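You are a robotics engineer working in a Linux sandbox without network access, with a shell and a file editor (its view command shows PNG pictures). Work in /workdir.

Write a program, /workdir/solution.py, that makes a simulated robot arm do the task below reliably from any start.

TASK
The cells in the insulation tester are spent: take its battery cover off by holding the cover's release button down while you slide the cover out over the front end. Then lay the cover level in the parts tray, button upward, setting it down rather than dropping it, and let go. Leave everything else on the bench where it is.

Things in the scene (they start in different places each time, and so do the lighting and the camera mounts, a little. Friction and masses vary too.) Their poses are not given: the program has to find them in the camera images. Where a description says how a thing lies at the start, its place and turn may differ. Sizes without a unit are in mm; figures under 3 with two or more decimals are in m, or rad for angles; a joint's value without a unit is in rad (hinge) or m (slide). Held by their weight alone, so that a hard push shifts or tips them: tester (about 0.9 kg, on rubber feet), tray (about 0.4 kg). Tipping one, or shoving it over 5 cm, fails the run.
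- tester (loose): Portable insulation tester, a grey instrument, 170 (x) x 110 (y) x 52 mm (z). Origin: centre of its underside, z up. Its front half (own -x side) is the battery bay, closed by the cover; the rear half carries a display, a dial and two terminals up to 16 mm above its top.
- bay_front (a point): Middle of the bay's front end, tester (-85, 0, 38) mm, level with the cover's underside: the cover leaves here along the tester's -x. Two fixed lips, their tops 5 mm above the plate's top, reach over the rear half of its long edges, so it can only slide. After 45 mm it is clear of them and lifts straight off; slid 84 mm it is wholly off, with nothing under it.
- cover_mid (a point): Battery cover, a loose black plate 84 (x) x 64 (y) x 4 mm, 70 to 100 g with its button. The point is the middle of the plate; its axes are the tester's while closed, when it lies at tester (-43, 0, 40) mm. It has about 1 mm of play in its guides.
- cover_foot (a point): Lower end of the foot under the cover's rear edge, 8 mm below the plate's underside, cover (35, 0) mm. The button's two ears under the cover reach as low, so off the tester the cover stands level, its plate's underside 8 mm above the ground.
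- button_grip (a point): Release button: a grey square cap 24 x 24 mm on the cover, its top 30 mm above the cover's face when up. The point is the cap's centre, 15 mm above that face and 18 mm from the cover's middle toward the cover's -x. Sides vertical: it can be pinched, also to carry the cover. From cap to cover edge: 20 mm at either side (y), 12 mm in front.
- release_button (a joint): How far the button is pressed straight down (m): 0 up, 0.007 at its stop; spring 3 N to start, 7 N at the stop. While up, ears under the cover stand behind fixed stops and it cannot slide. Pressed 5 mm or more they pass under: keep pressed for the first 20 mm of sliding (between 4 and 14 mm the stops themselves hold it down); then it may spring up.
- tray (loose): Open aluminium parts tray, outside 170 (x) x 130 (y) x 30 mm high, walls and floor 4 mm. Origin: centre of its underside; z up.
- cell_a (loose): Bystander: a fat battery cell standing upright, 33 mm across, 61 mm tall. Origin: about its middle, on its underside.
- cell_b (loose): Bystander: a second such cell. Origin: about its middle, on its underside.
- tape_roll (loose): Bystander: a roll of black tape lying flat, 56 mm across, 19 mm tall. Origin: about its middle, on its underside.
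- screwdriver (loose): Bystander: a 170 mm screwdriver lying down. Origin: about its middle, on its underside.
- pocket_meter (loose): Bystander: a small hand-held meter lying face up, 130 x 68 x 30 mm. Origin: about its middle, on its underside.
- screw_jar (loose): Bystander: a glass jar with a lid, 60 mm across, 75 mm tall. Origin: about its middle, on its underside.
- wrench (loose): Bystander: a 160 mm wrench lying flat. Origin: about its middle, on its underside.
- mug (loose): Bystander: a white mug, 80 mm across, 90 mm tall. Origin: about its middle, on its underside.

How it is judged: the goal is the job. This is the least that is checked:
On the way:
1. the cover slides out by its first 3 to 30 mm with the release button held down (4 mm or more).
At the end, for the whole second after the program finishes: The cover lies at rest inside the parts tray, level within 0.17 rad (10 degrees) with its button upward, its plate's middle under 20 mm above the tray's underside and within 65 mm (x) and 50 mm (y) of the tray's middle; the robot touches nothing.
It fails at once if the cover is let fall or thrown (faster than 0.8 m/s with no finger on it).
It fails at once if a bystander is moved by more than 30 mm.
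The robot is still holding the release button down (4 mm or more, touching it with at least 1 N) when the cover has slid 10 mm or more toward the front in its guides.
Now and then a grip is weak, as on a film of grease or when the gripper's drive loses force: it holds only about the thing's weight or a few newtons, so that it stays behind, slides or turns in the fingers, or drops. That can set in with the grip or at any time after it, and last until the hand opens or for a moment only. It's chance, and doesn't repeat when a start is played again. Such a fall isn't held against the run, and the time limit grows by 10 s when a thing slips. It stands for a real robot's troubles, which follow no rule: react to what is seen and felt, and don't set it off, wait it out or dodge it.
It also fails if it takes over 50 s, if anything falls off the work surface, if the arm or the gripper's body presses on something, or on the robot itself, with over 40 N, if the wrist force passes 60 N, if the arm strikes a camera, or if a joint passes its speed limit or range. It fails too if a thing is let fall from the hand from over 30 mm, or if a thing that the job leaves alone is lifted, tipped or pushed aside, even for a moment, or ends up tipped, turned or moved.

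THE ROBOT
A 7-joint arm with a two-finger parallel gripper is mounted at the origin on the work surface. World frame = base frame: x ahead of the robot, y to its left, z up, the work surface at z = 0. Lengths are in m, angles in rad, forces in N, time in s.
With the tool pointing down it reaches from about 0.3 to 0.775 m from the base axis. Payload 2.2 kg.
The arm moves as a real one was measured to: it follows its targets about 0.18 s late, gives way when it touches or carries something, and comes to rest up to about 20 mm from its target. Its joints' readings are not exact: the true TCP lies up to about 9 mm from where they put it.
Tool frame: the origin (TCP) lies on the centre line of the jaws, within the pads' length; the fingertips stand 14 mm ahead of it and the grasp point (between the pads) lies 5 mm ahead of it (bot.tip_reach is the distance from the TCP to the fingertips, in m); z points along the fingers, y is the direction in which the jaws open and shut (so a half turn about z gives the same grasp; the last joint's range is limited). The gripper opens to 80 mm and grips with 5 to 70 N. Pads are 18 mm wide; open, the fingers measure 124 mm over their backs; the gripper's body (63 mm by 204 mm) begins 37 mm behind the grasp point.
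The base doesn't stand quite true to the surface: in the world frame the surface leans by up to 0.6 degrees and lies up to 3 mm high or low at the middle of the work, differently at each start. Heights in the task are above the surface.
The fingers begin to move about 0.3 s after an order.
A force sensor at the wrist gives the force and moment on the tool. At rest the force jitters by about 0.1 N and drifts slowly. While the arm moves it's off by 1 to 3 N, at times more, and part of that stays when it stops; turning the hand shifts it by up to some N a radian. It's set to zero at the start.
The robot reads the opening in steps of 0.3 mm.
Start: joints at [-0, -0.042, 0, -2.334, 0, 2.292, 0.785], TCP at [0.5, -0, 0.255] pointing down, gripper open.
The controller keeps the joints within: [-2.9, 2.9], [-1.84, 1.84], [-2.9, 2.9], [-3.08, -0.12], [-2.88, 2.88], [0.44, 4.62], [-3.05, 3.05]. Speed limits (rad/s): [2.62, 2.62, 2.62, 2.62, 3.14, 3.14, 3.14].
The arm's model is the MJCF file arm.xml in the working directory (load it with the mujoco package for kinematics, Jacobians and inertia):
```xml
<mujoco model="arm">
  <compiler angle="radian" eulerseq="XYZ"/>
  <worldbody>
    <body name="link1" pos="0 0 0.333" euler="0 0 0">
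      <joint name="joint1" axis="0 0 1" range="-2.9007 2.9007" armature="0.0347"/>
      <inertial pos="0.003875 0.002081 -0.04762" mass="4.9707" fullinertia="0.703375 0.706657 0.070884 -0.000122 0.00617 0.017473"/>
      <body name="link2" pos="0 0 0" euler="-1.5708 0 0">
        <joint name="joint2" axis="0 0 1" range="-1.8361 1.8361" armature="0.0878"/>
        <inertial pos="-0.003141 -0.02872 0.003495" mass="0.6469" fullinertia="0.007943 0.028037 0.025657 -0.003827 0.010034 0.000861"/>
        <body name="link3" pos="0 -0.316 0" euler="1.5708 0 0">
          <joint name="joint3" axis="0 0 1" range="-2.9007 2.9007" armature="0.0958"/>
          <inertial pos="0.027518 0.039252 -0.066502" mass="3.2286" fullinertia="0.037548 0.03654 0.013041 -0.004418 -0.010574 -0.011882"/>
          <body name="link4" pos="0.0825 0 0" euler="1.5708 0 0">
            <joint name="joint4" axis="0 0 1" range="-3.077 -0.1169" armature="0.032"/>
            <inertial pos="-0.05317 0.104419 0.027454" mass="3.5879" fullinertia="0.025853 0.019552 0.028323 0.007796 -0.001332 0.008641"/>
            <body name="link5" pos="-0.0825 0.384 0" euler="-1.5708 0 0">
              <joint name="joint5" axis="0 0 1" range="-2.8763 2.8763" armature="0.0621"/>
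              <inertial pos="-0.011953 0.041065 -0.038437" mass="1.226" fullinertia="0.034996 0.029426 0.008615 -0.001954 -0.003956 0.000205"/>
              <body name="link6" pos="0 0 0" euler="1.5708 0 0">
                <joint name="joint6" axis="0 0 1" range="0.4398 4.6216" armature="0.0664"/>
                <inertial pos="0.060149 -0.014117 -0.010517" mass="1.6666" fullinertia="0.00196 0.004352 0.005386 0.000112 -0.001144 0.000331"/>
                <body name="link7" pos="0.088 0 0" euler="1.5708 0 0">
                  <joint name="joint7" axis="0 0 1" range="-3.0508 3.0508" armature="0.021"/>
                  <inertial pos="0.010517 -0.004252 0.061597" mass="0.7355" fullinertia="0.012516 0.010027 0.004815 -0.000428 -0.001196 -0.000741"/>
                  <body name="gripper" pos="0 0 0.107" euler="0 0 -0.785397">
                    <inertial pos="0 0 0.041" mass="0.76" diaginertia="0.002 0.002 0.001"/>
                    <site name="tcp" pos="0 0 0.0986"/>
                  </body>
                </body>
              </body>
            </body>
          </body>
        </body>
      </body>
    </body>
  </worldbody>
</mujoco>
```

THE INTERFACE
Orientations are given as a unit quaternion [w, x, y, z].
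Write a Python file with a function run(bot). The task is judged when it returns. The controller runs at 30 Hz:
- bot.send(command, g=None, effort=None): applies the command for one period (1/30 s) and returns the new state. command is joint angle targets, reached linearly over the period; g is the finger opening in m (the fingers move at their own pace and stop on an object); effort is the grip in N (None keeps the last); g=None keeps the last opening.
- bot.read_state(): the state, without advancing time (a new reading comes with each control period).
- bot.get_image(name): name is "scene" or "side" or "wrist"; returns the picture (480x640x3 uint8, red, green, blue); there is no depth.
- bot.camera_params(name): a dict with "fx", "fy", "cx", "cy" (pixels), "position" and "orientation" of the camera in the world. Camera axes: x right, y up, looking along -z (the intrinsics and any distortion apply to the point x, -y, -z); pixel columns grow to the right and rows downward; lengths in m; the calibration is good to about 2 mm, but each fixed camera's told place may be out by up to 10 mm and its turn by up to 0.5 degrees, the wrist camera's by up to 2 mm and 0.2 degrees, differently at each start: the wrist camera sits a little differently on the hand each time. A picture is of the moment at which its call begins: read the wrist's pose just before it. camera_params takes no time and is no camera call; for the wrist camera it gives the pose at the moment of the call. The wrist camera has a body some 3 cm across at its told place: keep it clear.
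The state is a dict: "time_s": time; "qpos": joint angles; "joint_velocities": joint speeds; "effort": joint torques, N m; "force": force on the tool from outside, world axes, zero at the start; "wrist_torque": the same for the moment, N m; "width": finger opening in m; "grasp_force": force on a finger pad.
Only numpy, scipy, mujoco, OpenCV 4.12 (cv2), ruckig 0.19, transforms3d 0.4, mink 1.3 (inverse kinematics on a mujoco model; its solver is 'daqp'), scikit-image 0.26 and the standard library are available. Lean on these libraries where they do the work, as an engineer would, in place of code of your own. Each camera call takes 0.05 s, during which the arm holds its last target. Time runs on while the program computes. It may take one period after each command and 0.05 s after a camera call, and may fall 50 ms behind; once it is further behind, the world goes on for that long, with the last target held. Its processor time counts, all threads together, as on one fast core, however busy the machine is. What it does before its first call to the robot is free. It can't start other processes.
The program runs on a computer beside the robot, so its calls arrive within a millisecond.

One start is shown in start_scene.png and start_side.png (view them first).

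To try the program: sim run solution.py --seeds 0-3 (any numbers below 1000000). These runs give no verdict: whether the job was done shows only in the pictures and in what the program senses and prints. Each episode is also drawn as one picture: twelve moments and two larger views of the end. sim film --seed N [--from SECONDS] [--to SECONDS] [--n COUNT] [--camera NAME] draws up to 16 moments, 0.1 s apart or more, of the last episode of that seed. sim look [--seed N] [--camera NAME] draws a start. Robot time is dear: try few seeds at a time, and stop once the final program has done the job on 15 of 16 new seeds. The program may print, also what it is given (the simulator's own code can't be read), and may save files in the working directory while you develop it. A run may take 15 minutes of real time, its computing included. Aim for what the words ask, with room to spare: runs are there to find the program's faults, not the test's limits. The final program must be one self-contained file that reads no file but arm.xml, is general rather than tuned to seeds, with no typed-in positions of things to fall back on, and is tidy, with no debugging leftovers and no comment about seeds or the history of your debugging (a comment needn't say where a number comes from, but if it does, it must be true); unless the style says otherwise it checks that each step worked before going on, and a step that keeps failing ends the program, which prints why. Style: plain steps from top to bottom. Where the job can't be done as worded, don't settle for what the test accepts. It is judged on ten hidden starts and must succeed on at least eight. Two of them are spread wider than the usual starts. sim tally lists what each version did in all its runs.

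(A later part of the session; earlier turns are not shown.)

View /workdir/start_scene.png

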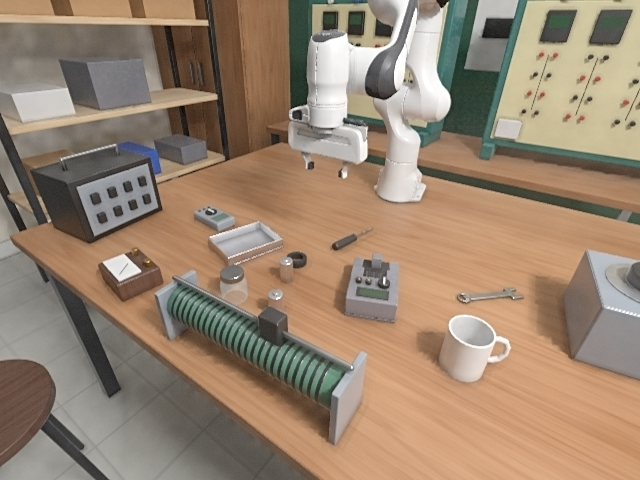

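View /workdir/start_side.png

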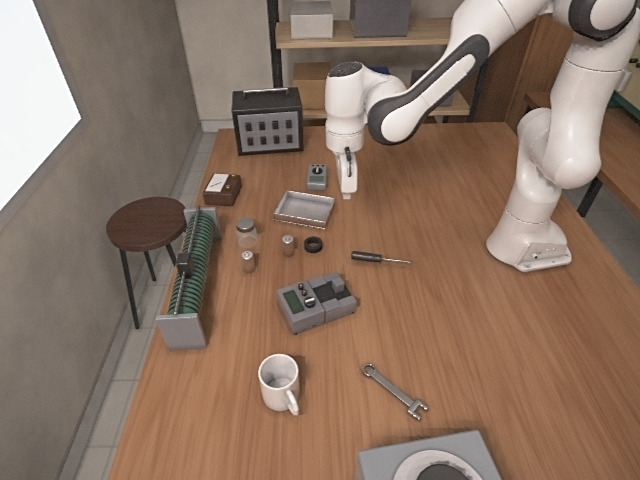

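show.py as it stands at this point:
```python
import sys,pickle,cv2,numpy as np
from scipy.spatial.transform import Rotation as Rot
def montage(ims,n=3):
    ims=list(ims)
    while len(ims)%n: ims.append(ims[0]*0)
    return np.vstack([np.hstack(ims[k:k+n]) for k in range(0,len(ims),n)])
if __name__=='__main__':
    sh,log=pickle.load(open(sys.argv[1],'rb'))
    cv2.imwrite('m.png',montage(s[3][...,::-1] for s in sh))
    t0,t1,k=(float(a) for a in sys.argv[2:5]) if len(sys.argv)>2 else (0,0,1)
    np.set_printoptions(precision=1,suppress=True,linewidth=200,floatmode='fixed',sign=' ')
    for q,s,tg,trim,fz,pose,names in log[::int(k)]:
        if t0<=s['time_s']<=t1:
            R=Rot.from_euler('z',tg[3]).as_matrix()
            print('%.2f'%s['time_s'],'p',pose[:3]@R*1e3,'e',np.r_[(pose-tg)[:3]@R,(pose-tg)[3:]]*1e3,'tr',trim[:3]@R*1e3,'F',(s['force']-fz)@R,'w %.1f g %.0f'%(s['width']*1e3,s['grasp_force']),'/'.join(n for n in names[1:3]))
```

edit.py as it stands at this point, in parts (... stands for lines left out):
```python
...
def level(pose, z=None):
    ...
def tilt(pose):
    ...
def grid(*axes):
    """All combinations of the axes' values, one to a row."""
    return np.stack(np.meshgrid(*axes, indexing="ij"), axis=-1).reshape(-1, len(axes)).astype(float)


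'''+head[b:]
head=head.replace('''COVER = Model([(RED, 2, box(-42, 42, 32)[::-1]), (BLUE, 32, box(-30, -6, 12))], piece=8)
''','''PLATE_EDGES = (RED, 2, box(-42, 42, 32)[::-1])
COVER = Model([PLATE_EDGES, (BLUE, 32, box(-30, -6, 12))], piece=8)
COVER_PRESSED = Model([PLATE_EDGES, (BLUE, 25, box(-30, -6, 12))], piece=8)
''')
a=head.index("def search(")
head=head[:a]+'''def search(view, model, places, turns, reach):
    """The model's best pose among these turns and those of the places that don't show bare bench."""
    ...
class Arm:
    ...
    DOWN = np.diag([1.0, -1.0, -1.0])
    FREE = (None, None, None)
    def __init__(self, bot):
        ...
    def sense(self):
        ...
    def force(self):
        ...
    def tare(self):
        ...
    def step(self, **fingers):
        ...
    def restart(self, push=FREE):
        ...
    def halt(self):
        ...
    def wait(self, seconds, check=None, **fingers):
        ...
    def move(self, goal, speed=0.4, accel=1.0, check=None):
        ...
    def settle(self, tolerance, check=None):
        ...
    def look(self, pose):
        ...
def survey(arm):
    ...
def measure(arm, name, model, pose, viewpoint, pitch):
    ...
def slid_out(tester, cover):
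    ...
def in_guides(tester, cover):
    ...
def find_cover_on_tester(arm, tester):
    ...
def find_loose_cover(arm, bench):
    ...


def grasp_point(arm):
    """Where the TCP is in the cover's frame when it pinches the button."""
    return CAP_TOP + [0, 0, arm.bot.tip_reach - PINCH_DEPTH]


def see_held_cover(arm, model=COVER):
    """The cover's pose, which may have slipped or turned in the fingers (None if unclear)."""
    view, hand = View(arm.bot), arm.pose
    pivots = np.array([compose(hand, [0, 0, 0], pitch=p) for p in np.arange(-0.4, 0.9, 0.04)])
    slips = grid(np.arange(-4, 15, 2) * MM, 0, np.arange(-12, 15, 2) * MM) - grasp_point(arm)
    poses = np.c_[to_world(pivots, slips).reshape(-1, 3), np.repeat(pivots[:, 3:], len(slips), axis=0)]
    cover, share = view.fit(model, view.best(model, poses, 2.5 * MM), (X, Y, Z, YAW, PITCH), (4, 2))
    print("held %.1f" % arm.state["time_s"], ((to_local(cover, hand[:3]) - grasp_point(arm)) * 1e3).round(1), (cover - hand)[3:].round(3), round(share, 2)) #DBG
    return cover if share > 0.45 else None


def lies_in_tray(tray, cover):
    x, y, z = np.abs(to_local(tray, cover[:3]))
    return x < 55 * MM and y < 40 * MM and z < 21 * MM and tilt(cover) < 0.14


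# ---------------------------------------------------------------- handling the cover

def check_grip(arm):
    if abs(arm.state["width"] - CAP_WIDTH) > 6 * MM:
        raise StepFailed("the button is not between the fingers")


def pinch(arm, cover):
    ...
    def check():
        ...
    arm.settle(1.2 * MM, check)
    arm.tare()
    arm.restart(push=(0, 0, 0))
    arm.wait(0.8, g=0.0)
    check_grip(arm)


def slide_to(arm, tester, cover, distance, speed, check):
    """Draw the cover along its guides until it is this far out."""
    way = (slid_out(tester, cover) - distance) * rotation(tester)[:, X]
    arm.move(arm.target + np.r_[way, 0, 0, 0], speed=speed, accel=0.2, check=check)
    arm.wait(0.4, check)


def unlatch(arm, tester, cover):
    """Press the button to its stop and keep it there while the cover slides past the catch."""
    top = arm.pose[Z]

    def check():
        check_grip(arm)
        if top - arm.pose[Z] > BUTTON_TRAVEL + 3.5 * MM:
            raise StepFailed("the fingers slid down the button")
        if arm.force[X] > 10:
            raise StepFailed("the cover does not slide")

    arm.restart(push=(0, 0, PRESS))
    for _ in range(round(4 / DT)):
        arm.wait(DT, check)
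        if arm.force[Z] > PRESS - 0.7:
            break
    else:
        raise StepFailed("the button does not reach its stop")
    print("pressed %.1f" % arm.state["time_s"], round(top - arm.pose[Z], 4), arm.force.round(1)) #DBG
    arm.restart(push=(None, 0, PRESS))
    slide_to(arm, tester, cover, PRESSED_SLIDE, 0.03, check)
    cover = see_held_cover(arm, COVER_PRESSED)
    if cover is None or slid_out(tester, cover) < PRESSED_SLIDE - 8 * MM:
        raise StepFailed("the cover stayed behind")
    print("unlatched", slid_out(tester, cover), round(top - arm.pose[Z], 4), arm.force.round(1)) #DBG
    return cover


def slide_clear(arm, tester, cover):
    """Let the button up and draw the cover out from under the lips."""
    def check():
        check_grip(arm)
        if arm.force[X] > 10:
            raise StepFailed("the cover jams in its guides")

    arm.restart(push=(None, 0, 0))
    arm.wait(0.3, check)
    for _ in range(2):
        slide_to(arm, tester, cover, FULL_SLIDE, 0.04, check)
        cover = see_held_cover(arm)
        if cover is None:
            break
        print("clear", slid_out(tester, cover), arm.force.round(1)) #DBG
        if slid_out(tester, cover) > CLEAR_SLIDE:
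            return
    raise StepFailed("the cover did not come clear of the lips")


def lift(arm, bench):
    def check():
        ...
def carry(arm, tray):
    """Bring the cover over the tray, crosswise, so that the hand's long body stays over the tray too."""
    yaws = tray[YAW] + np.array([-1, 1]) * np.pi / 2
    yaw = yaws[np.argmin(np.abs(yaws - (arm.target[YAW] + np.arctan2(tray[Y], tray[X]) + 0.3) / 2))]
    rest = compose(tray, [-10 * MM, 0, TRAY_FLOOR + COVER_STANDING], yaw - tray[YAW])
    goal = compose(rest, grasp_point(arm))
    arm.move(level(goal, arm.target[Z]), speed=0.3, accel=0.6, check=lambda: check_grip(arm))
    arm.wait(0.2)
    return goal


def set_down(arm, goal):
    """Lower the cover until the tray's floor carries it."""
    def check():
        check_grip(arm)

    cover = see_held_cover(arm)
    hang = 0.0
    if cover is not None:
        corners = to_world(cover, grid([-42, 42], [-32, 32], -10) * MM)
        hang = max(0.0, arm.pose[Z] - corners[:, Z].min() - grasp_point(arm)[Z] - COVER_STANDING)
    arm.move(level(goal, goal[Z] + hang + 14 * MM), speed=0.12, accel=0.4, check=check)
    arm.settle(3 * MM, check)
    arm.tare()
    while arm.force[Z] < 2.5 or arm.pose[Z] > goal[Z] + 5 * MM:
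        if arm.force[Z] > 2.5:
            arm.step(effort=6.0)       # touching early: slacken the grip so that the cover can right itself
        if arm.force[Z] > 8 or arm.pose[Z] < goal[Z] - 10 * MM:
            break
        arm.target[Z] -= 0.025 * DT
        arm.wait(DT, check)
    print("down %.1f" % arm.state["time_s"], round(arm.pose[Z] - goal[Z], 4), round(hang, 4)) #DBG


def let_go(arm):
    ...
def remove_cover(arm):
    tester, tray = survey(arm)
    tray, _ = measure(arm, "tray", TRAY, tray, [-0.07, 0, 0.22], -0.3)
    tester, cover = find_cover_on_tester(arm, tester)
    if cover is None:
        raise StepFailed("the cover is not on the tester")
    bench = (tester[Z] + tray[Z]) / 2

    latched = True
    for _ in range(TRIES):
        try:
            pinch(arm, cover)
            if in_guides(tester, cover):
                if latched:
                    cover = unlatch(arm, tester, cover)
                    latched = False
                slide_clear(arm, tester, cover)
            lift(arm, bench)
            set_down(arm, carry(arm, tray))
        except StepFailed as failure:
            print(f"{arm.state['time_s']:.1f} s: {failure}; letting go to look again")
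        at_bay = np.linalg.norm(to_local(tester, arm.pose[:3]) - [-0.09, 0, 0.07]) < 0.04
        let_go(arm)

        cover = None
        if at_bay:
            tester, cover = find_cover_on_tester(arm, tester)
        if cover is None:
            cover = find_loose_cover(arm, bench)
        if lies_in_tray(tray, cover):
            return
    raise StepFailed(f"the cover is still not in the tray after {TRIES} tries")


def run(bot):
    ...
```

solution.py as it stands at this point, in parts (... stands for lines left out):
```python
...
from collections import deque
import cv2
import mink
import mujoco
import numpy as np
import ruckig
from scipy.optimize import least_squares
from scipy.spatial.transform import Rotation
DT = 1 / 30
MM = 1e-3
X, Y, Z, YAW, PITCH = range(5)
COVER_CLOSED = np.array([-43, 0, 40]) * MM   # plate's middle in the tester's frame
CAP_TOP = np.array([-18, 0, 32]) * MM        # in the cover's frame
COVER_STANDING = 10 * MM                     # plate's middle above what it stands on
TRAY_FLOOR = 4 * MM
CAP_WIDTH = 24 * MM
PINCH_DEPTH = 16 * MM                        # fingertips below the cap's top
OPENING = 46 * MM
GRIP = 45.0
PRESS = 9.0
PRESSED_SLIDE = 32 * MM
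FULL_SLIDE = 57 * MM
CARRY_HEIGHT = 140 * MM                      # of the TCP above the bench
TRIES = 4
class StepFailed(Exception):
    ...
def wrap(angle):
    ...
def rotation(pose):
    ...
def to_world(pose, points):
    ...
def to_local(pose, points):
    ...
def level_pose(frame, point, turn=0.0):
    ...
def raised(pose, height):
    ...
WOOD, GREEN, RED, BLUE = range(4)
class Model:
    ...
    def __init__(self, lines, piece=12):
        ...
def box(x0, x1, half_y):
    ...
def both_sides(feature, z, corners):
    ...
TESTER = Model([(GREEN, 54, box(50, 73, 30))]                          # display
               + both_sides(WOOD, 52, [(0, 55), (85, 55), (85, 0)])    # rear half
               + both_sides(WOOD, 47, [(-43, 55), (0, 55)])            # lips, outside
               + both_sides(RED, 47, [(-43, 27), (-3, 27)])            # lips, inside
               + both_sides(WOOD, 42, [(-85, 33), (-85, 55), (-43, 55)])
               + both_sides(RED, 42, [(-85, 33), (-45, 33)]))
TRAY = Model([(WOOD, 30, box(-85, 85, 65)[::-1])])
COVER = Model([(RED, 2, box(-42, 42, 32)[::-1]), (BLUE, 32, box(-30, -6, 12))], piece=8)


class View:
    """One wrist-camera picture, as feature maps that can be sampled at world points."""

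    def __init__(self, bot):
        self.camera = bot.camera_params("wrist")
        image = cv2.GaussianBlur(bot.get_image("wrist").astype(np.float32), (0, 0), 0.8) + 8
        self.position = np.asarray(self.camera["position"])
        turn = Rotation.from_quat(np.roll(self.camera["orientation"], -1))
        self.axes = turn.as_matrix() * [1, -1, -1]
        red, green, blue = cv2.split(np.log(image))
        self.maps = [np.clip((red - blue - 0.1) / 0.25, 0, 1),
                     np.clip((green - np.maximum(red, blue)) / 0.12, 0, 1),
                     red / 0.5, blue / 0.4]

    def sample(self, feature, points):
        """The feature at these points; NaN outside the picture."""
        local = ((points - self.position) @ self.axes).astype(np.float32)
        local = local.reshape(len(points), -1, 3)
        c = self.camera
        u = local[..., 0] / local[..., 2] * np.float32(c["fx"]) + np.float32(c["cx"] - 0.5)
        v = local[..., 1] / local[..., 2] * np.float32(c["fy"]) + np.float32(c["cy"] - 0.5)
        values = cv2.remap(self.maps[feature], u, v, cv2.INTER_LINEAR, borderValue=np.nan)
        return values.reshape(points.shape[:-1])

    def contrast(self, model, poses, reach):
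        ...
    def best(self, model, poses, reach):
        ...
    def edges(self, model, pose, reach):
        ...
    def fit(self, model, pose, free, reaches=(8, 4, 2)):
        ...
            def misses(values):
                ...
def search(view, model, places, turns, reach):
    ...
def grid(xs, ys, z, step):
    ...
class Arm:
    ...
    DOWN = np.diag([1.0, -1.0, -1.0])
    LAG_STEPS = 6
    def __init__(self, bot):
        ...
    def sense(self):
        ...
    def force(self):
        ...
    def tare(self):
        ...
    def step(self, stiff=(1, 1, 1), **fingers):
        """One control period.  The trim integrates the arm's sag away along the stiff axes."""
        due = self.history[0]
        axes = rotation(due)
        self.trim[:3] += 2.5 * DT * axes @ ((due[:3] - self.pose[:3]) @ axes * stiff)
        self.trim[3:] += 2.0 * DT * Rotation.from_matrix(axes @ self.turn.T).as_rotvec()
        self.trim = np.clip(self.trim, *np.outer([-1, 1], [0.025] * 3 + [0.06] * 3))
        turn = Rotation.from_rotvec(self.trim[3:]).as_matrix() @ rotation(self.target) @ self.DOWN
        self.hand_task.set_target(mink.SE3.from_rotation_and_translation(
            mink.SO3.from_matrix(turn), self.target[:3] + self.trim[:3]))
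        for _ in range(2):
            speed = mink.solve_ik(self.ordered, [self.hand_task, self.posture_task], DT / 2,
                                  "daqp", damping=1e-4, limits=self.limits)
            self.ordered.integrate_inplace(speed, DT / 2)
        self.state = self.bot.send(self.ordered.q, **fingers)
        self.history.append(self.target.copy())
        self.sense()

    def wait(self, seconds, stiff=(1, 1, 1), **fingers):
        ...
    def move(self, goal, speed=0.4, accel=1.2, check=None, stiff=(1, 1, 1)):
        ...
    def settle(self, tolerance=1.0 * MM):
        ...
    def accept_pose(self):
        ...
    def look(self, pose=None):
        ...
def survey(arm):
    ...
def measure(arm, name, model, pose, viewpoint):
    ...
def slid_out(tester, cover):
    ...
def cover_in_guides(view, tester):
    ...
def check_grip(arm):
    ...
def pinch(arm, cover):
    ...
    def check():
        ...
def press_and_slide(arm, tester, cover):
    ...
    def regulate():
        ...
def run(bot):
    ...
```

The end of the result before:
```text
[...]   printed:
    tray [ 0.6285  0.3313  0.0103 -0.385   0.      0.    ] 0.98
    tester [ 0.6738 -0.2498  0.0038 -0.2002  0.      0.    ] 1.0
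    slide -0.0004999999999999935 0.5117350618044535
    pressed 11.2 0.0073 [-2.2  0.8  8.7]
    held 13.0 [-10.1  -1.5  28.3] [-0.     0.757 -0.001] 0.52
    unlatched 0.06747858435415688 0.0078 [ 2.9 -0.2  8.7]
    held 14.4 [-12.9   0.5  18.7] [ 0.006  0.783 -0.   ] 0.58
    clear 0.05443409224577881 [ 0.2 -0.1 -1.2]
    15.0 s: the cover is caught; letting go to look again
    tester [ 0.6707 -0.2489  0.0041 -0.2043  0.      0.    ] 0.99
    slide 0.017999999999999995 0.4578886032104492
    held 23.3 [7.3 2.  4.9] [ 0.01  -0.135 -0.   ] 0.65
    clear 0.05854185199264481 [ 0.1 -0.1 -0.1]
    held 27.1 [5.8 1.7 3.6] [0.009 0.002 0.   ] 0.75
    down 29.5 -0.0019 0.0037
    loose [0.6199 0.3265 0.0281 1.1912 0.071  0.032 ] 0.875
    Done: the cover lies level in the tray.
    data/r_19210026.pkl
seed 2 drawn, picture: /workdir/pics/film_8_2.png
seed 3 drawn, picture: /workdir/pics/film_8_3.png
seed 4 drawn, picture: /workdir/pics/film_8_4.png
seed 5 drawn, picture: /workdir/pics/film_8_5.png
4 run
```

```bash
cd /workdir; cat > off.py <<'E'
import pickle,cv2,numpy as np,importlib,sys
import src as S
from src import *
from show import montage
class B:
    tip_reach=.0136
    def __init__(s,sh): s.sh=sh
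    def camera_params(s,n): return s.sh[2]
    def get_image(s,n): return s.sh[3]
    def read_state(s): return s.sh[1]
def load(f):
    sh,log=pickle.load(open(f,'rb')); out=[]
    for s in sh:
        nm=[l[6] for l in log if l[1]['time_s']<=s[1]['time_s']+1e-6][-1]
        out.append((s,nm))
    return out
def draw(sh,v,model,pose,im=None,col=(0,0,255)):
    im=sh[3][...,::-1].copy() if im is None else im; c=v.camera
    for m,a in zip(model.middle,model.along):
        l=(to_world(pose,np.array([m-a*.35,m+a*.35]))-v.position)@v.axes
        uv=(l[:,:2]/l[:,2:]*c['fx']+[c['cx']-.5,c['cy']-.5])*16
        cv2.line(im,tuple(uv[0].astype(int).tolist()),tuple(uv[1].astype(int).tolist()),col,1,cv2.LINE_AA,4)
    return im
E
python - <<'E'
from off import *
ims=[]
for f in ('19204003','19207978','19203771','19210026'):
    L=load(f'data/r_{f}.pkl'); H=[s for s,n in L if s[1]['width']<.03]
    for k,s in zip((0,1,2),(H[0],H[-2],H[-1])):
        a=Arm(B(s)); v=View(a.bot)
        ims.append(draw(s,v,COVER_PRESSED if k==0 else COVER,compose(a.pose,-grasp_point(a)+[0,0,.007*(k==0)])))
cv2.imwrite('m.png',montage(ims))
E
```

View /workdir/m.png

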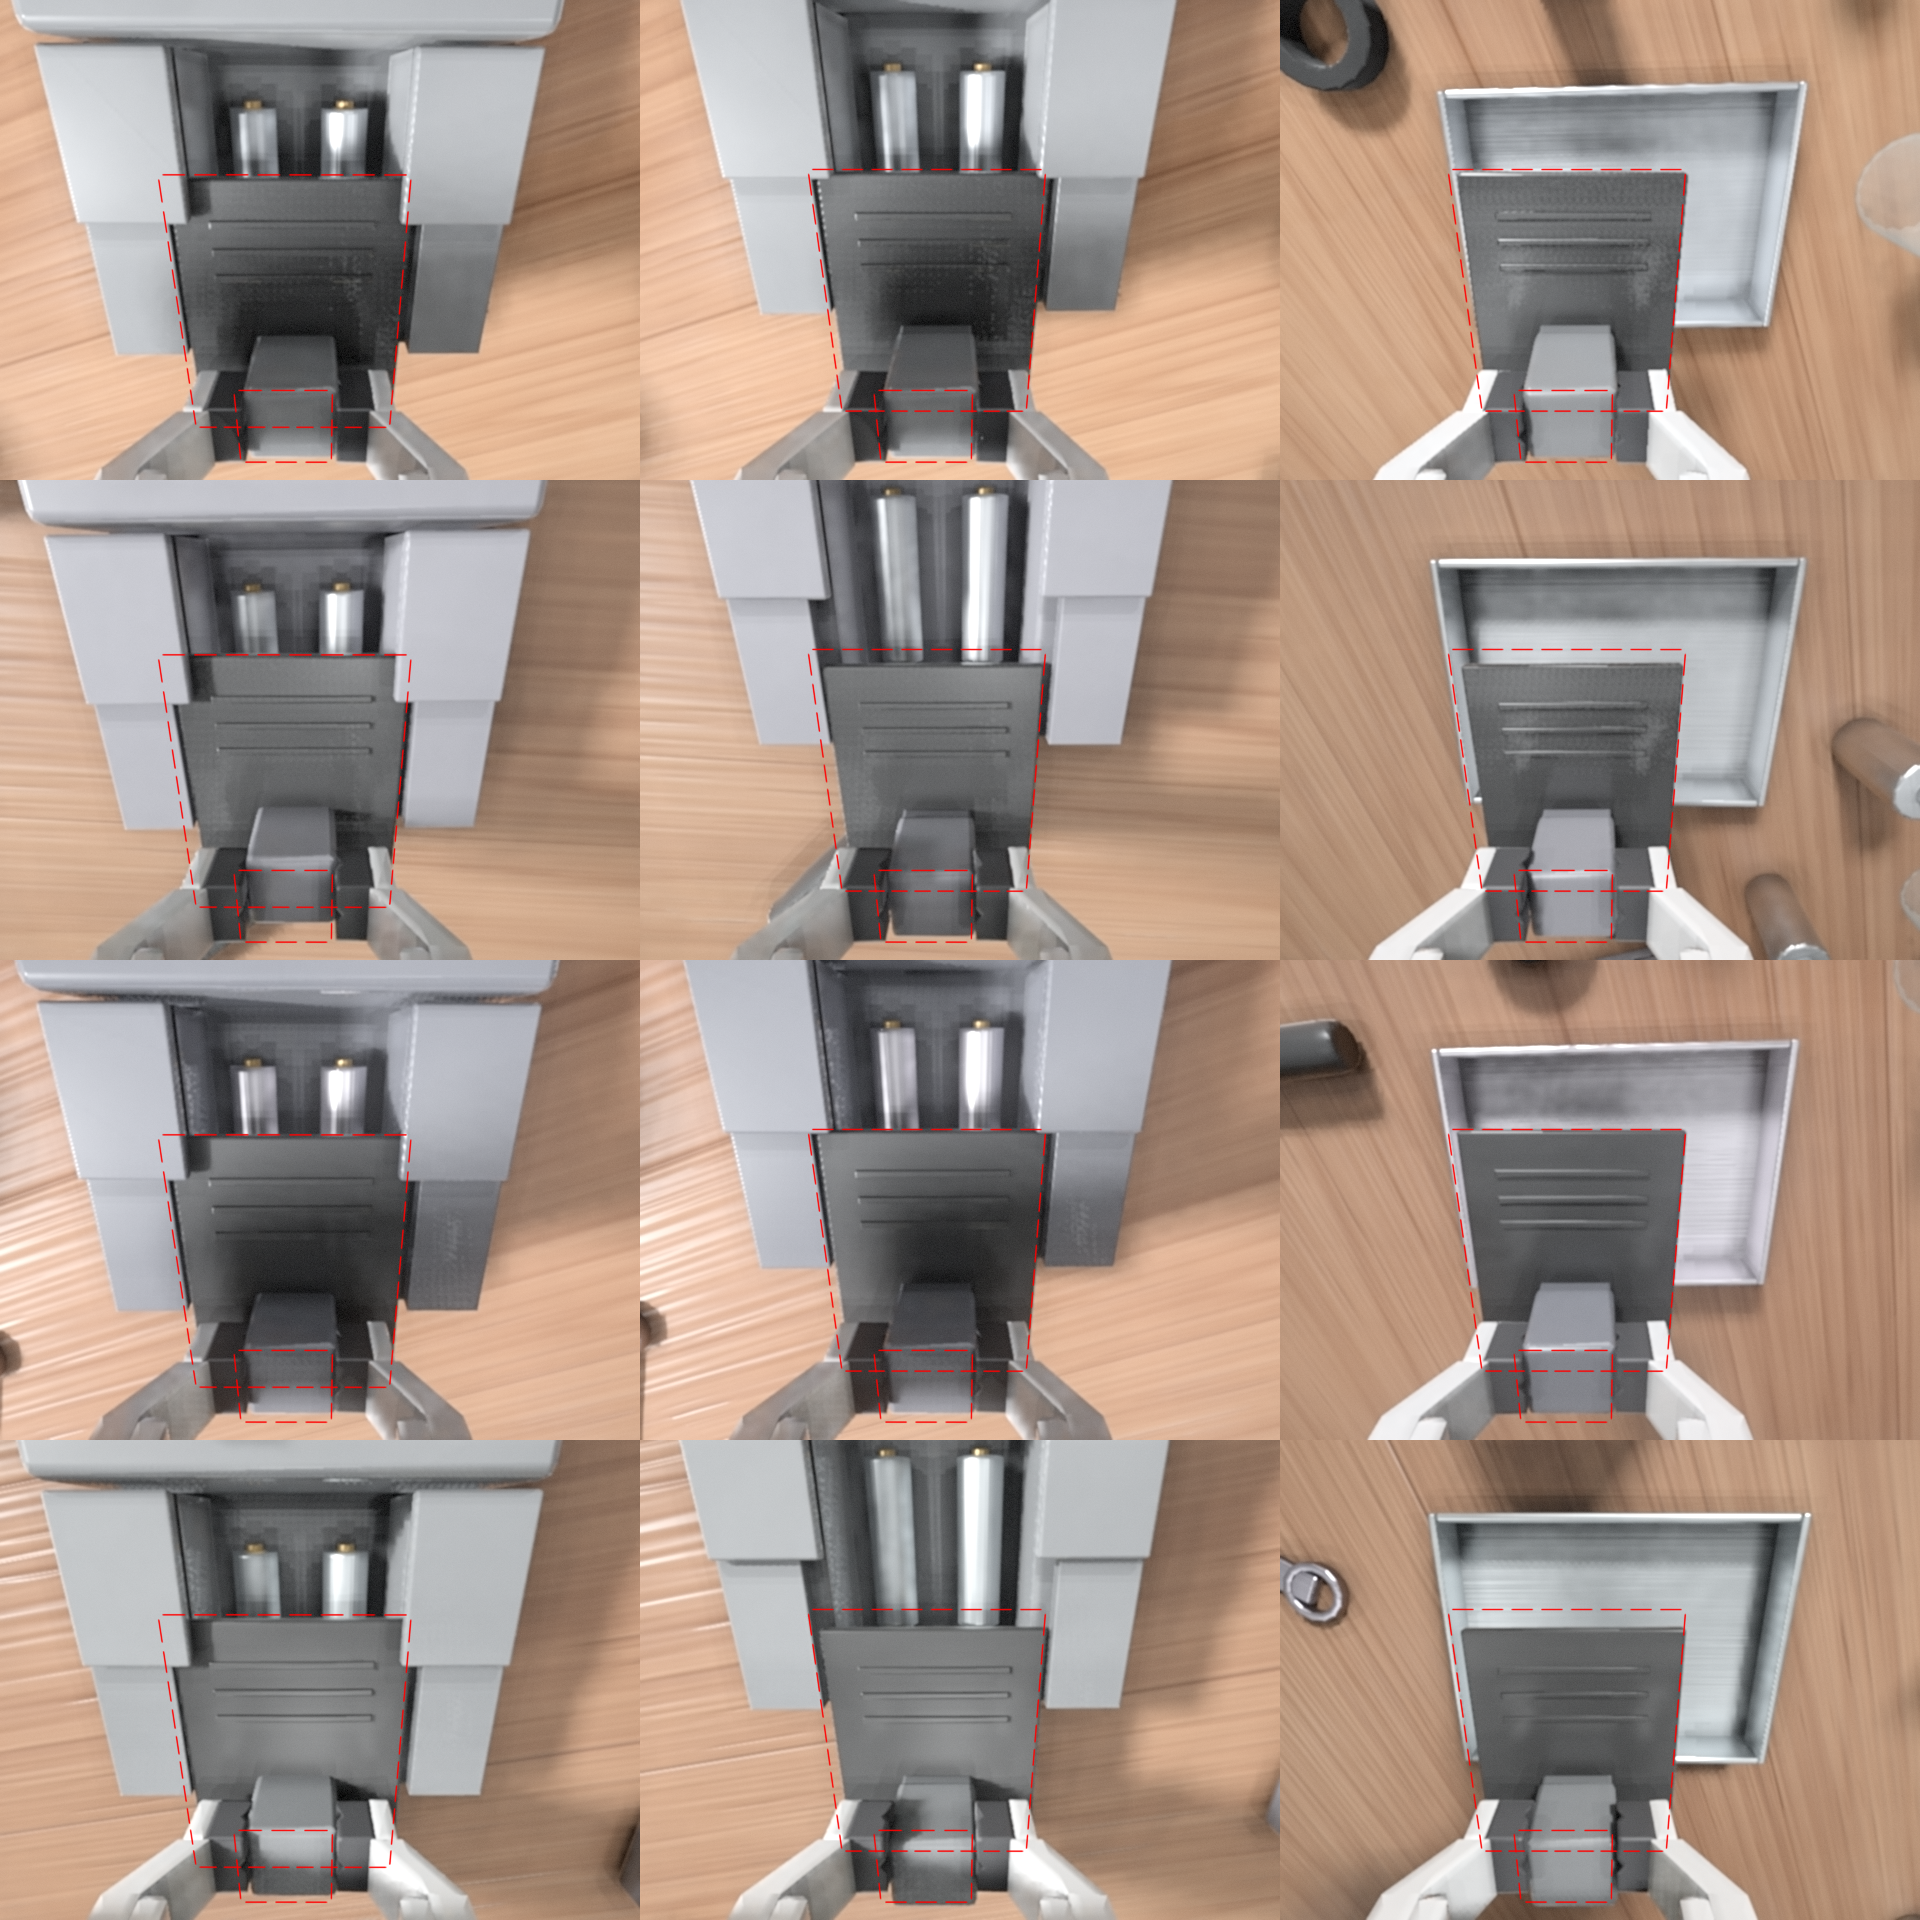

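```bash
cd /workdir; python - <<'E'
s=open('src.py').read()
def rep(a,b):
    global s
    assert a in s,a
    s=s.replace(a,b)
def cut(a,b,new):
    global s
    i=s.index(a); j=s.index(b,i); s=s[:i]+new+s[j:]
cut("PLATE_EDGES =","\n\nclass View",'''COVER = Model([(RED, 2, box(-42, 42, 32)[::-1]), (BLUE, 32, box(-30, -6, 12))], piece=8)
COVER_REAR = Model([(RED, 2, [(42, 20), (42, -20)])], piece=1)
''')
cut("        red, green, blue =","\n    def sample",'''        red, green, blue = cv2.split(image)
        exposure = np.median(green[::8, ::8])
        self.maps = [np.clip((np.log(red / blue) - 0.1) / 0.25, 0, 1),
                     np.clip(np.log(green / np.maximum(red, blue)) / 0.12, 0, 1),
                     red / (0.35 * exposure), blue / (0.3 * exposure)]
''')
cut("def see_held_cover","def lies_in_tray",'''def lag_in_fingers(arm, tester):
    """How far the cover in its guides has stayed behind the hand that draws it, by its rear edge."""
    view = View(arm.bot)
    held = to_local(tester, arm.pose[:3]) - grasp_point(arm)
    lags = np.arange(-5, 22, 0.5) * MM
    poses = np.array([compose(tester, [held[X] + lag, 0, COVER_CLOSED[Z]]) for lag in lags])
    scores = view.contrast(COVER_REAR, poses, 1.5 * MM)
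    print("lag", lags[scores.argmax()].round(4), scores.max().round(2), scores[abs(lags-lags[scores.argmax()])>.004].max().round(2)) #DBG
    return lags[scores.argmax()]


''')
open('src.py','w').write(s)
E
cat > t1.py <<'E'
from off import *
import glob
ims=[]
for f in sorted(glob.glob('data/r_*.pkl')):
    L=load(f); print(f)
    class A(Arm):
        def look(s,p): s.k+=1; s.bot.sh=L[s.k][0]; return View(s.bot)
    a=A(B(L[0][0])); a.k=-1
    tester,tray=survey(a); tray,_=measure(a,'tray',TRAY,tray,[0,0,0],0); tester,cover=find_cover_on_tester(a,tester)
    for s,n in L:
        if s[1]['width']<.03 and Arm(B(s)).pose[2]<.1 and np.linalg.norm(Arm(B(s)).pose[:2]-tester[:2])<.13: lag_in_fingers(Arm(B(s)),tester)
    s=L[-1][0]; v=View(B(s))
    c=search(v,COVER,grid(tray[0]+np.arange(-.03,.03,.005),tray[1]+np.arange(-.03,.03,.005),tray[2]+.014),grid(np.arange(-3.14,3.14,.13),0,0),.004)
    for free in ((0,1,3),(0,1,2,3),range(6)):
        p,sh=v.fit(COVER,c,free); print((to_local(tray,p[:3])*1e3).round(1),p[4:].round(3),round(sh,2))
    ims.append(draw(s,v,COVER,p))
cv2.imwrite('m.png',montage(ims))
E
python t1.py
```

View /workdir/m.png

```text
data/r_18897434.pkl
tray [ 0.6395 -0.1035  0.0097  0.1554  0.      0.    ] 1.0
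tester [ 0.5299  0.1423  0.01   -0.4145  0.      0.    ] 1.0
slide -0.0005000000000000143 0.5268887281417847
lag -0.003 1.0 0.15
lag 0.004 0.38 0.28
lag 0.0035 0.54 0.39
[ 2.7  0.7 14. ] [0. 0.] 0.85
[3.3 1.3 9.5] [0. 0.] 1.0
[ 3.3  1.3 10.2] [-0.035  0.026] 1.0
data/r_18898991.pkl
tray [ 0.526   0.3263  0.0088 -0.0939  0.      0.    ] 1.0
tester [ 0.5367 -0.1398  0.0073  0.3298  0.      0.    ] 0.91
slide -0.0004999999999999727 0.5272325972716013
lag -0.002 1.0 0.09
lag -0.0035 0.54 0.4
lag -0.003 0.55 0.44
[ 3.5  0.4 14. ] [0. 0.] 0.75
[ 3.6 -0.6  8.8] [0. 0.] 0.79
[ 3.6 -0.5  8.9] [-0.013  0.01 ] 0.79
data/r_19203771.pkl
tray [ 0.5898 -0.1412  0.011  -0.2877  0.      0.    ] 1.0
tester [ 0.6087  0.1708  0.0082 -0.3633  0.      0.    ] 1.0
slide -0.0004999999999999449 0.46768128871917725
lag 0.0055 0.4 0.24
lag 0.0055 0.41 0.14
[-4.9 -2.7 14. ] [0. 0.] 0.79
[-5.5 -4.5  3.8] [0. 0.] 0.96
[-5.2 -4.8  6.2] [ 0.051 -0.023] 0.98
data/r_19204003.pkl
tray [ 0.6562 -0.1223  0.0067 -0.3849  0.      0.    ] 1.0
tester [ 0.6867  0.1546  0.0074 -0.3566  0.      0.    ] 0.96
slide -0.0005000000000000074 0.5692672530810038
lag 0.005 0.38 0.28
lag 0.005 0.43 0.16
[-4.5 -2.8 14. ] [0. 0.] 0.62
[-5.8 -4.4  4.9] [0. 0.] 1.0
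[-5.6 -4.3  5.3] [ 0.028 -0.026] 0.98
data/r_19207978.pkl
tray [ 0.6088  0.1561  0.0084 -0.2985  0.      0.    ] 1.0
tester [ 0.5435 -0.1226  0.0058  0.0373  0.      0.    ] 0.94
slide -0.0005000000000000143 0.4976483980814616
lag 0.0055 0.3 0.28
lag 0.0015 0.26 0.25
lag 0.0015 0.35 0.06
[-3.9 -6.1 14. ] [0. 0.] 0.83
[-3.8 -5.9 16.5] [0. 0.] 0.81
[-3.9 -5.8 16.3] [-0.012 -0.062] 0.88
data/r_19210026.pkl
tray [ 0.6285  0.3313  0.0103 -0.385   0.      0.    ] 0.98
tester [ 0.6738 -0.2498  0.0038 -0.2004  0.      0.    ] 1.0
slide -0.0004999999999999727 0.5450470844904581
lag 0.0045 0.34 0.15
lag 0.0045 0.37 0.15
lag 0.0005 0.35 0.06
[-5.7 -7.2 14. ] [0. 0.] 0.73
[-5.2 -6.2  7.7] [0. 0.] 0.75
[-6.3 -8.  20.3] [0.083 0.027] 0.9
```

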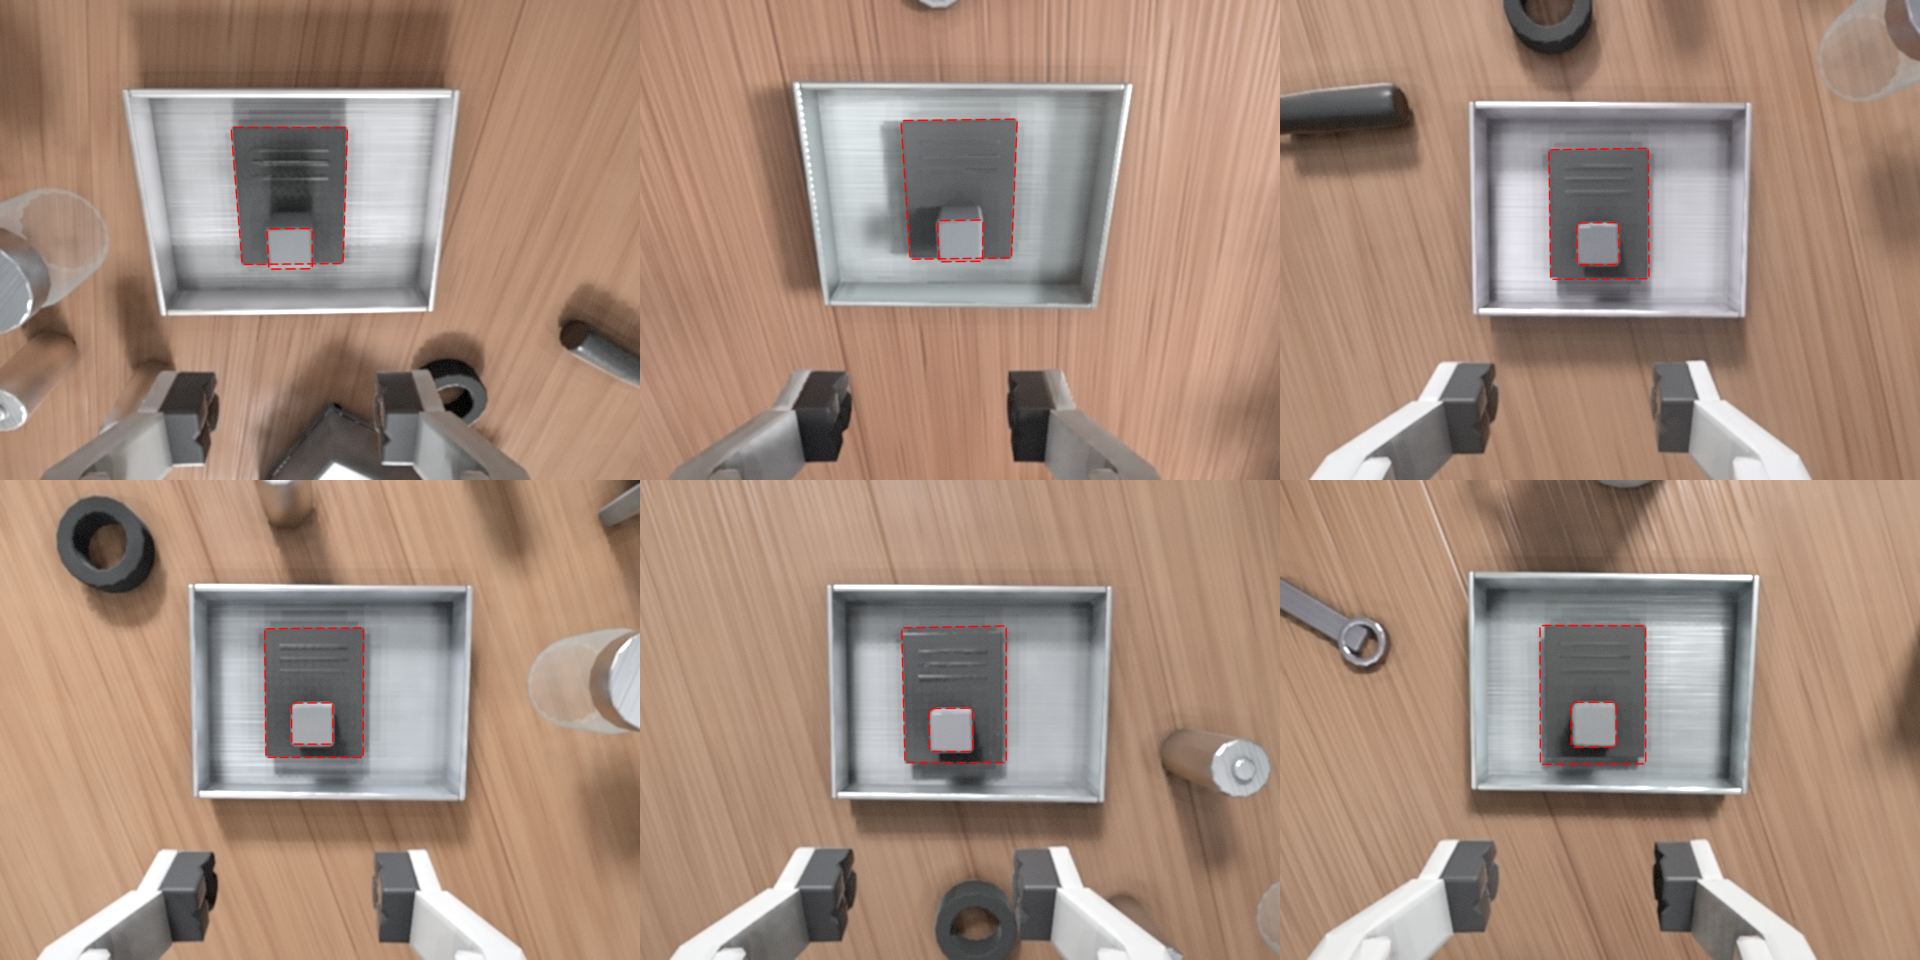

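```bash
cd /workdir; cat > t2.py <<'E'
from off import *
import glob
np.set_printoptions(precision=2,suppress=True,linewidth=220)
rows=[]
for f in sorted(glob.glob('data/r_*.pkl')):
    L=load(f); print(f)
    class A(Arm):
        def look(s,p): s.k+=1; s.bot.sh=L[s.k][0]; return View(s.bot)
    a=A(B(L[0][0])); a.k=-1
    tester,tray=survey(a); tray,_=measure(a,'tray',TRAY,tray,[0,0,0],0); tester,cover=find_cover_on_tester(a,tester)
    for s,n in L:
        h=Arm(B(s)); 
        if s[1]['width']<.03 and h.pose[2]<.1 and np.linalg.norm(h.pose[:2]-tester[:2])<.13:
            v=View(h.bot); x0=(to_local(tester,h.pose[:3])-grasp_point(h))[0]+.042
            P=grid(x0+np.arange(-8,22,1)*MM,np.arange(-22,22.1,1)*MM,.042).reshape(30,-1,3)
            I=np.log(v.sample(RED,to_world(tester,P))); r=np.abs(I[:,3:]-I[:,:-3]).mean(1)
            print('%5.1f'%(-1-x0*1e3),(r*100).astype(int))
    s=L[-1][0]; v=View(B(s))
    c=search(v,COVER,grid(tray[0]+np.arange(-.03,.03,.005),tray[1]+np.arange(-.03,.03,.005),tray[2]+.014),grid(np.arange(-3.14,3.14,.13),0,0),.004)
    p,_=v.fit(COVER,c,(0,1,3)); pts,size=v.edges(COVER,p,.003); o=((to_local(p,pts)-COVER.middle)*COVER.left).sum(1)*1e3
    print('   plate out',np.median(o[:10]).round(1),np.median(o[10:18]).round(1),np.median(o[18:28]).round(1),np.median(o[28:36]).round(1),'cap in',o[36:].reshape(4,3).mean(1))
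E
python t2.py | grep -v -e ^tray -e ^tester -e ^slide
```

```text
data/r_18897434.pkl
 -2.4 [ 5  7  7  8  8 10  3  2  2  1  1  1  1  2  2  2  2  2  4  6  7  8  9 10 12 14 16 14 15 14]
 34.7 [ 3  4  4  4  6  5  7 31 48 44 42 42 45 45 44 43 42 43 44 44 43 43 43 43 42 42 39 32 25 26]
 63.3 [ 4  5  4  6  6  4 12 25 31 21 23 39 40 39 42 42 42 41 41 42 42 42 41 39 39 38 38 37 37 37]
   plate out -1.6 -0.2 -0.3 -1.0 cap in [0.06 0.32 1.13 0.43]
data/r_18898991.pkl
 -1.5 [ 2  2  2  2  1  2  1  1  1  2  2  3  4  5  6  7  6  6  8  8  9 10 13 14 15 15 15 15 13 13]
 34.9 [ 0  0  1  0  1  1  4  4 34 31 27 26 32 33 34 34 34 35 35 35 34 35 35 36 35 31 28 32 26 19]
 63.7 [ 0  0  0  0  0  0  5  7 26 22 18 18 20 22 25 25 26 28 30 31 32 33 33 33 33 33 33 33 33 33]
   plate out -0.7 0.4 -0.4 -0.9 cap in [ 0.22 -0.32  0.52 -2.8 ]
data/r_19203771.pkl
 30.5 [ 7  7  7  7  7  7  7  5 19 40 37 36 34 38 37 37 38 37 37 37 37 36 34 31 23 35 18 11 10 10]
 40.8 [ 2  2  2  1  1  1  1  3 23 37 35 35 36 38 40 38 37 35 34 34 34 33 32 32 33 34 35 35 35 35]
   plate out -0.0 -0.6 -2.9 -0.2 cap in [ 1.3   0.07 -0.03  0.34]
data/r_19204003.pkl
 30.4 [ 7  7  7  7  7  7  6  9 42 49 49 47 50 56 56 55 55 53 52 51 51 50 45 39 31 44 17 14 12 13]
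 40.2 [ 2  2  2  2  2  2  2 12 42 45 44 44 44 47 48 48 48 47 45 45 46 47 48 46 46 45 45 45 45 44]
   plate out -0.1 0.0 -2.8 2.2 cap in [ 2.07 -0.11 -1.27 -0.41]
data/r_19207978.pkl
 29.4 [ 5  5  5  5  5  5  5  5 18 39 40 39 39 42 42 41 40 40 40 40 42 42 40 26 34 17 12 11 12  9]
 26.1 [ 4  5  4  5 13 33 35 36 38 40 40 40 41 40 41 41 42 45 44 39 31 26 28 15 12  9 11  9 10 11]
 54.9 [ 1  1  1  2 16 36 39 39 39 42 42 40 40 39 38 38 38 38 37 37 36 36 37 37 37 37 37 37 37 37]
   plate out 0.1 0.0 0.7 0.3 cap in [ 2.4   0.08 -1.35 -0.53]
data/r_19210026.pkl
 30.3 [ 3  3  2  2  3  3  3  9 39 43 41 39 41 42 42 41 41 41 41 40 40 38 36 26 31 16 15 14 15 13]
 24.1 [ 2  2  2  2  2  2  3 13 43 42 40 40 41 43 41 41 38 35 30 25 28 15 15 14 14 13 14 14 14 13]
 59.0 [ 0  0  1  9 34 38 37 36 38 40 40 40 40 40 39 40 40 40 40 40 39 39 39 39 39 40 40 41 41 41]
   plate out -0.5 1.5 -0.2 0.0 cap in [-0.38 -1.66  0.89  1.57]
```

```bash
cd /workdir; cat > ed.py <<'E'
s=open('src.py').read()
def rep(a,b):
    global s
    assert s.count(a)==1,(s.count(a),a)
    s=s.replace(a,b)
def cut(a,b,new):
    global s
    i=s.index(a); j=s.index(b,i); s=s[:i]+new+s[j:]
def save(): open('src.py','w').write(s)
E
python - <<'E'
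exec(open('ed.py').read())
rep("COVER_REAR = Model([(RED, 2, [(42, 20), (42, -20)])], piece=1)\n","")
cut("def lag_in_fingers","# ---------------------------------------------------------------- handling",'''def drawn_out(arm, tester):
    """How far the hand has drawn the cover out, if the cover has kept its place in the fingers."""
    return slid_out(tester, arm.pose) + grasp_point(arm)[X]


def seen_out(arm, tester):
    """How far the held cover is really out: behind its plain plate the shiny cells come into view."""
    slides = drawn_out(arm, tester) - np.arange(-8, 24) * MM
    rear_edge = grid(42 * MM - slides, np.arange(-22, 23) * MM, 2 * MM) + COVER_CLOSED
    rows = np.log(View(arm.bot).sample(RED, to_world(tester, rear_edge))).reshape(len(slides), -1)
    striped = np.abs(rows[:, 3:] - rows[:, :-3]).mean(axis=1) > 0.16
    print("out %.1f" % arm.state["time_s"], round(drawn_out(arm, tester), 4), slides[striped.argmax()].round(4), striped.sum(), arm.force.round(1)) #DBG
    return slides[striped.argmax()] if striped.any() else 0.0


def lies_in_tray(tray, cover):
    corners = to_local(tray, to_world(cover, grid([-42, 42], [-32, 32], 0) * MM))
    return (np.abs(corners) < np.array([84, 64, 30]) * MM).all() and tilt(cover) < 0.15


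''')
cut("def slide_to","def unlatch",'''def slide(arm, tester, distance, speed, check):
    """Draw the hand along the guides by a distance."""
    way = -distance * rotation(tester)[:, X]
    goal = drawn_out(arm, tester) + distance
    arm.move(arm.target + np.r_[way, 0, 0, 0], speed=speed, accel=0.2, check=check)
    for _ in range(round(1.5 / DT)):
        if drawn_out(arm, tester) > goal - 1.5 * MM:
            return
        arm.wait(DT, check)


''')
rep("def unlatch(arm, tester, cover)","def unlatch(arm, tester)")
cut("    slide_to(arm, tester, cover, PRESSED_SLIDE","def slide_clear",'''    slide(arm, tester, max(PRESSED_SLIDE - drawn_out(arm, tester), 3 * MM), 0.03, check)
    if seen_out(arm, tester) < max(drawn_out(arm, tester) - 6 * MM, 22 * MM):
        raise StepFailed("the cover stayed behind")
    print("unlatched", round(top - arm.pose[Z], 4)) #DBG


''')
rep("def slide_clear(arm, tester, cover)","def slide_clear(arm, tester)")
cut("    for _ in range(2):\n        slide_to",'    raise StepFailed("the cover did not come','''    out = drawn_out(arm, tester)
    for _ in range(2):
        slide(arm, tester, FULL_SLIDE - out, 0.04, check)
        out = seen_out(arm, tester)
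        if out > CLEAR_SLIDE:
            return
        if out < PRESSED_SLIDE:
            break
''')
cut("    cover = see_held_cover(arm)\n    hang","    arm.settle(3 * MM, check)",'''    arm.move(level(goal, goal[Z] + 40 * MM), speed=0.15, accel=0.4, check=check)
''')
rep(", round(hang, 4))",")")
rep("arm.target[Z] -= 0.025 * DT","arm.target[Z] -= 0.03 * DT")
rep("    arm.wait(0.2)\n    return goal","    return goal")
rep("cover = unlatch(arm, tester, cover)","unlatch(arm, tester)")
rep("slide_clear(arm, tester, cover)","slide_clear(arm, tester)")
save()
E
cat src.py wrap.py > dev.py; sim run dev.py --seeds 6-11
```

```text
seed 6: ran (24.89 s, 1.09 s of it while the program computed)
  peaks (forces smoothed over 0.04 s; joint_speed as a share of its limit): {'wrist_N': 12.92, 'joint_speed': 0.48}
  printed:
    tray [ 0.6106 -0.209   0.0112 -0.1644  0.      0.    ] 1.0
    tester [ 0.57    0.2693  0.0107 -0.1257  0.      0.    ] 0.97
    slide -0.0004999999999999449 0.5323061148325602
    pressed 10.7 0.0073 [-1.8 -1.4  8.4]
    out 12.6 0.0305 0.0295 18 [ 2.4 -0.1  8.9]
    unlatched 0.0075
    out 13.9 0.0567 0.0557 23 [0.3 0.3 0.1]
    down 20.3 -0.002
    loose [ 0.6046 -0.2125  0.0181  1.4028  0.0289 -0.0173] 0.9791666666666666
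    Done: the cover lies level in the tray.
    data/r_19381781.pkl
seed 7: ran (24.37 s, 1.44 s of it while the program computed)
  peaks (forces smoothed over 0.04 s; joint_speed as a share of its limit): {'wrist_N': 11.69, 'joint_speed': 0.41}
  printed:
    tray [0.66   0.2568 0.0132 0.2294 0.     0.    ] 0.9
    tester [ 0.582  -0.2193  0.0081 -0.2476  0.      0.    ] 1.0
    slide -0.0005000000000000351 0.5207244356473287
    pressed 10.4 0.0073 [-1.5  0.5  8.4]
    out 12.3 0.0306 0.0306 18 [ 2.4 -0.2  8.9]
    unlatched 0.0079
    out 13.6 0.0577 0.0577 24 [ 0.  -0.4 -0.5]
    down 19.7 0.0004
    loose [ 0.6527  0.259   0.0166 -1.3397 -0.0378  0.0345] 1.0
    Done: the cover lies level in the tray.
    data/r_19381839.pkl
seed 8: ran (26.24 s, 1.31 s of it while the program computed)
  peaks (forces smoothed over 0.04 s; joint_speed as a share of its limit): {'wrist_N': 12.65, 'joint_speed': 0.41}
  printed:
    tray [ 0.6443 -0.3057  0.0107 -0.1353  0.      0.    ] 1.0
    tester [0.6293 0.2876 0.0087 0.2021 0.     0.    ] 0.97
    slide -0.0005000000000000351 0.5557130376497904
    pressed 11.7 0.0073 [-2.1 -1.   8.7]
    out 13.8 0.0305 0.0305 23 [3.2 0.3 8.9]
    unlatched 0.0078
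    out 15.1 0.0578 0.0578 24 [0.3 0.1 0.3]
    down 21.6 -0.0016
    loose [ 0.6365 -0.3103  0.0152  1.4355  0.0388 -0.023 ] 1.0
    Done: the cover lies level in the tray.
    data/r_19383501.pkl
seed 9: ran (42.86 s, 3.04 s of it while the program computed)
  peaks (forces smoothed over 0.04 s; joint_speed as a share of its limit): {'wrist_N': 11.68, 'joint_speed': 0.43}
  printed:
    tray [0.7128 0.0753 0.0092 0.3063 0.     0.    ] 1.0
    tester [ 0.6862 -0.1021  0.0077  0.1954  0.      0.    ] 0.99
    slide -0.0004999999999999657 0.48889050881067914
    pressed 9.6 0.0074 [-1.7  1.   8.5]
    out 11.4 0.0306 0.0306 18 [ 2.5 -0.4  8.8]
    unlatched 0.0077
    out 12.7 0.0574 0.0574 24 [ 0.2 -0.8 -0.1]
    down 18.6 -0.0011
    loose [ 0.7024  0.071   0.037  -1.2631 -0.0493 -0.0397] 0.7916666666666666
    25.2 s: the button is not between the fingers; letting go to look again
    loose [ 0.702   0.0721  0.0376 -1.2658 -0.0747 -0.0487] 0.8125
    31.9 s: the button is not between the fingers; letting go to look again
    loose [ 0.7019  0.0723  0.0382 -1.2672 -0.0748 -0.0633] 0.8541666666666666
    38.3 s: the button is not between the fingers; letting go to look again
    loose [ 0.7027  0.0718  0.0334 -1.2654 -0.0984 -0.0352] 0.8958333333333334
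    Done: the cover lies level in the tray.
    data/r_19396651.pkl
seed 10: ran (25.62 s, 1.19 s of it while the program computed)
  peaks (forces smoothed over 0.04 s; joint_speed as a share of its limit): {'wrist_N': 11.49, 'joint_speed': 0.5}
  printed:
    tray [ 0.6127 -0.2935  0.0066  0.2441  0.      0.    ] 1.0
    tester [ 0.6524  0.2352  0.0078 -0.308   0.      0.    ] 0.97
    slide -0.0004999999999999866 0.5842287739117941
    pressed 11.6 0.0075 [-0.9 -1.   8.6]
    out 13.5 0.0305 0.0305 19 [ 2.8 -0.   8.8]
    unlatched 0.0076
    out 14.8 0.0573 0.0573 24 [-0.1  0.4  0.1]
    down 21.2 -0.0014
    loose [ 0.6066 -0.2946  0.0162 -1.3268 -0.0254  0.0116] 1.0
    Done: the cover lies level in the tray.
    data/r_19401708.pkl
seed 11: ran (24.38 s, 1.15 s of it while the program computed)
  peaks (forces smoothed over 0.04 s; joint_speed as a share of its limit): {'wrist_N': 11.98, 'joint_speed': 0.51}
  printed:
    tray [ 0.5508 -0.2169  0.005  -0.3249  0.      0.    ] 1.0
    tester [ 0.4827  0.2851  0.0017 -0.4041  0.      0.    ] 0.97
    slide -0.0004999999999999866 0.5580607056617737
    pressed 10.6 0.0073 [-1.  -1.7  9.4]
    out 12.3 0.0306 0.0296 18 [ 2.8 -0.   8.8]
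    unlatched 0.0078
    out 13.6 0.0562 0.0552 23 [ 0.1  0.  -0.1]
    down 20.0 -0.0005
    loose [ 0.5443 -0.219   0.0115  1.2566  0.0311 -0.0207] 1.0
    Done: the cover lies level in the tray.
    data/r_19402596.pkl
seed 6 drawn, picture: /workdir/pics/film_14_6.png
seed 7 drawn, picture: /workdir/pics/film_14_7.png
seed 8 drawn, picture: /workdir/pics/film_14_8.png
seed 9 drawn, picture: /workdir/pics/film_14_9.png
seed 10 drawn, picture: /workdir/pics/film_14_10.png
seed 11 drawn, picture: /workdir/pics/film_14_11.png
6 run
```

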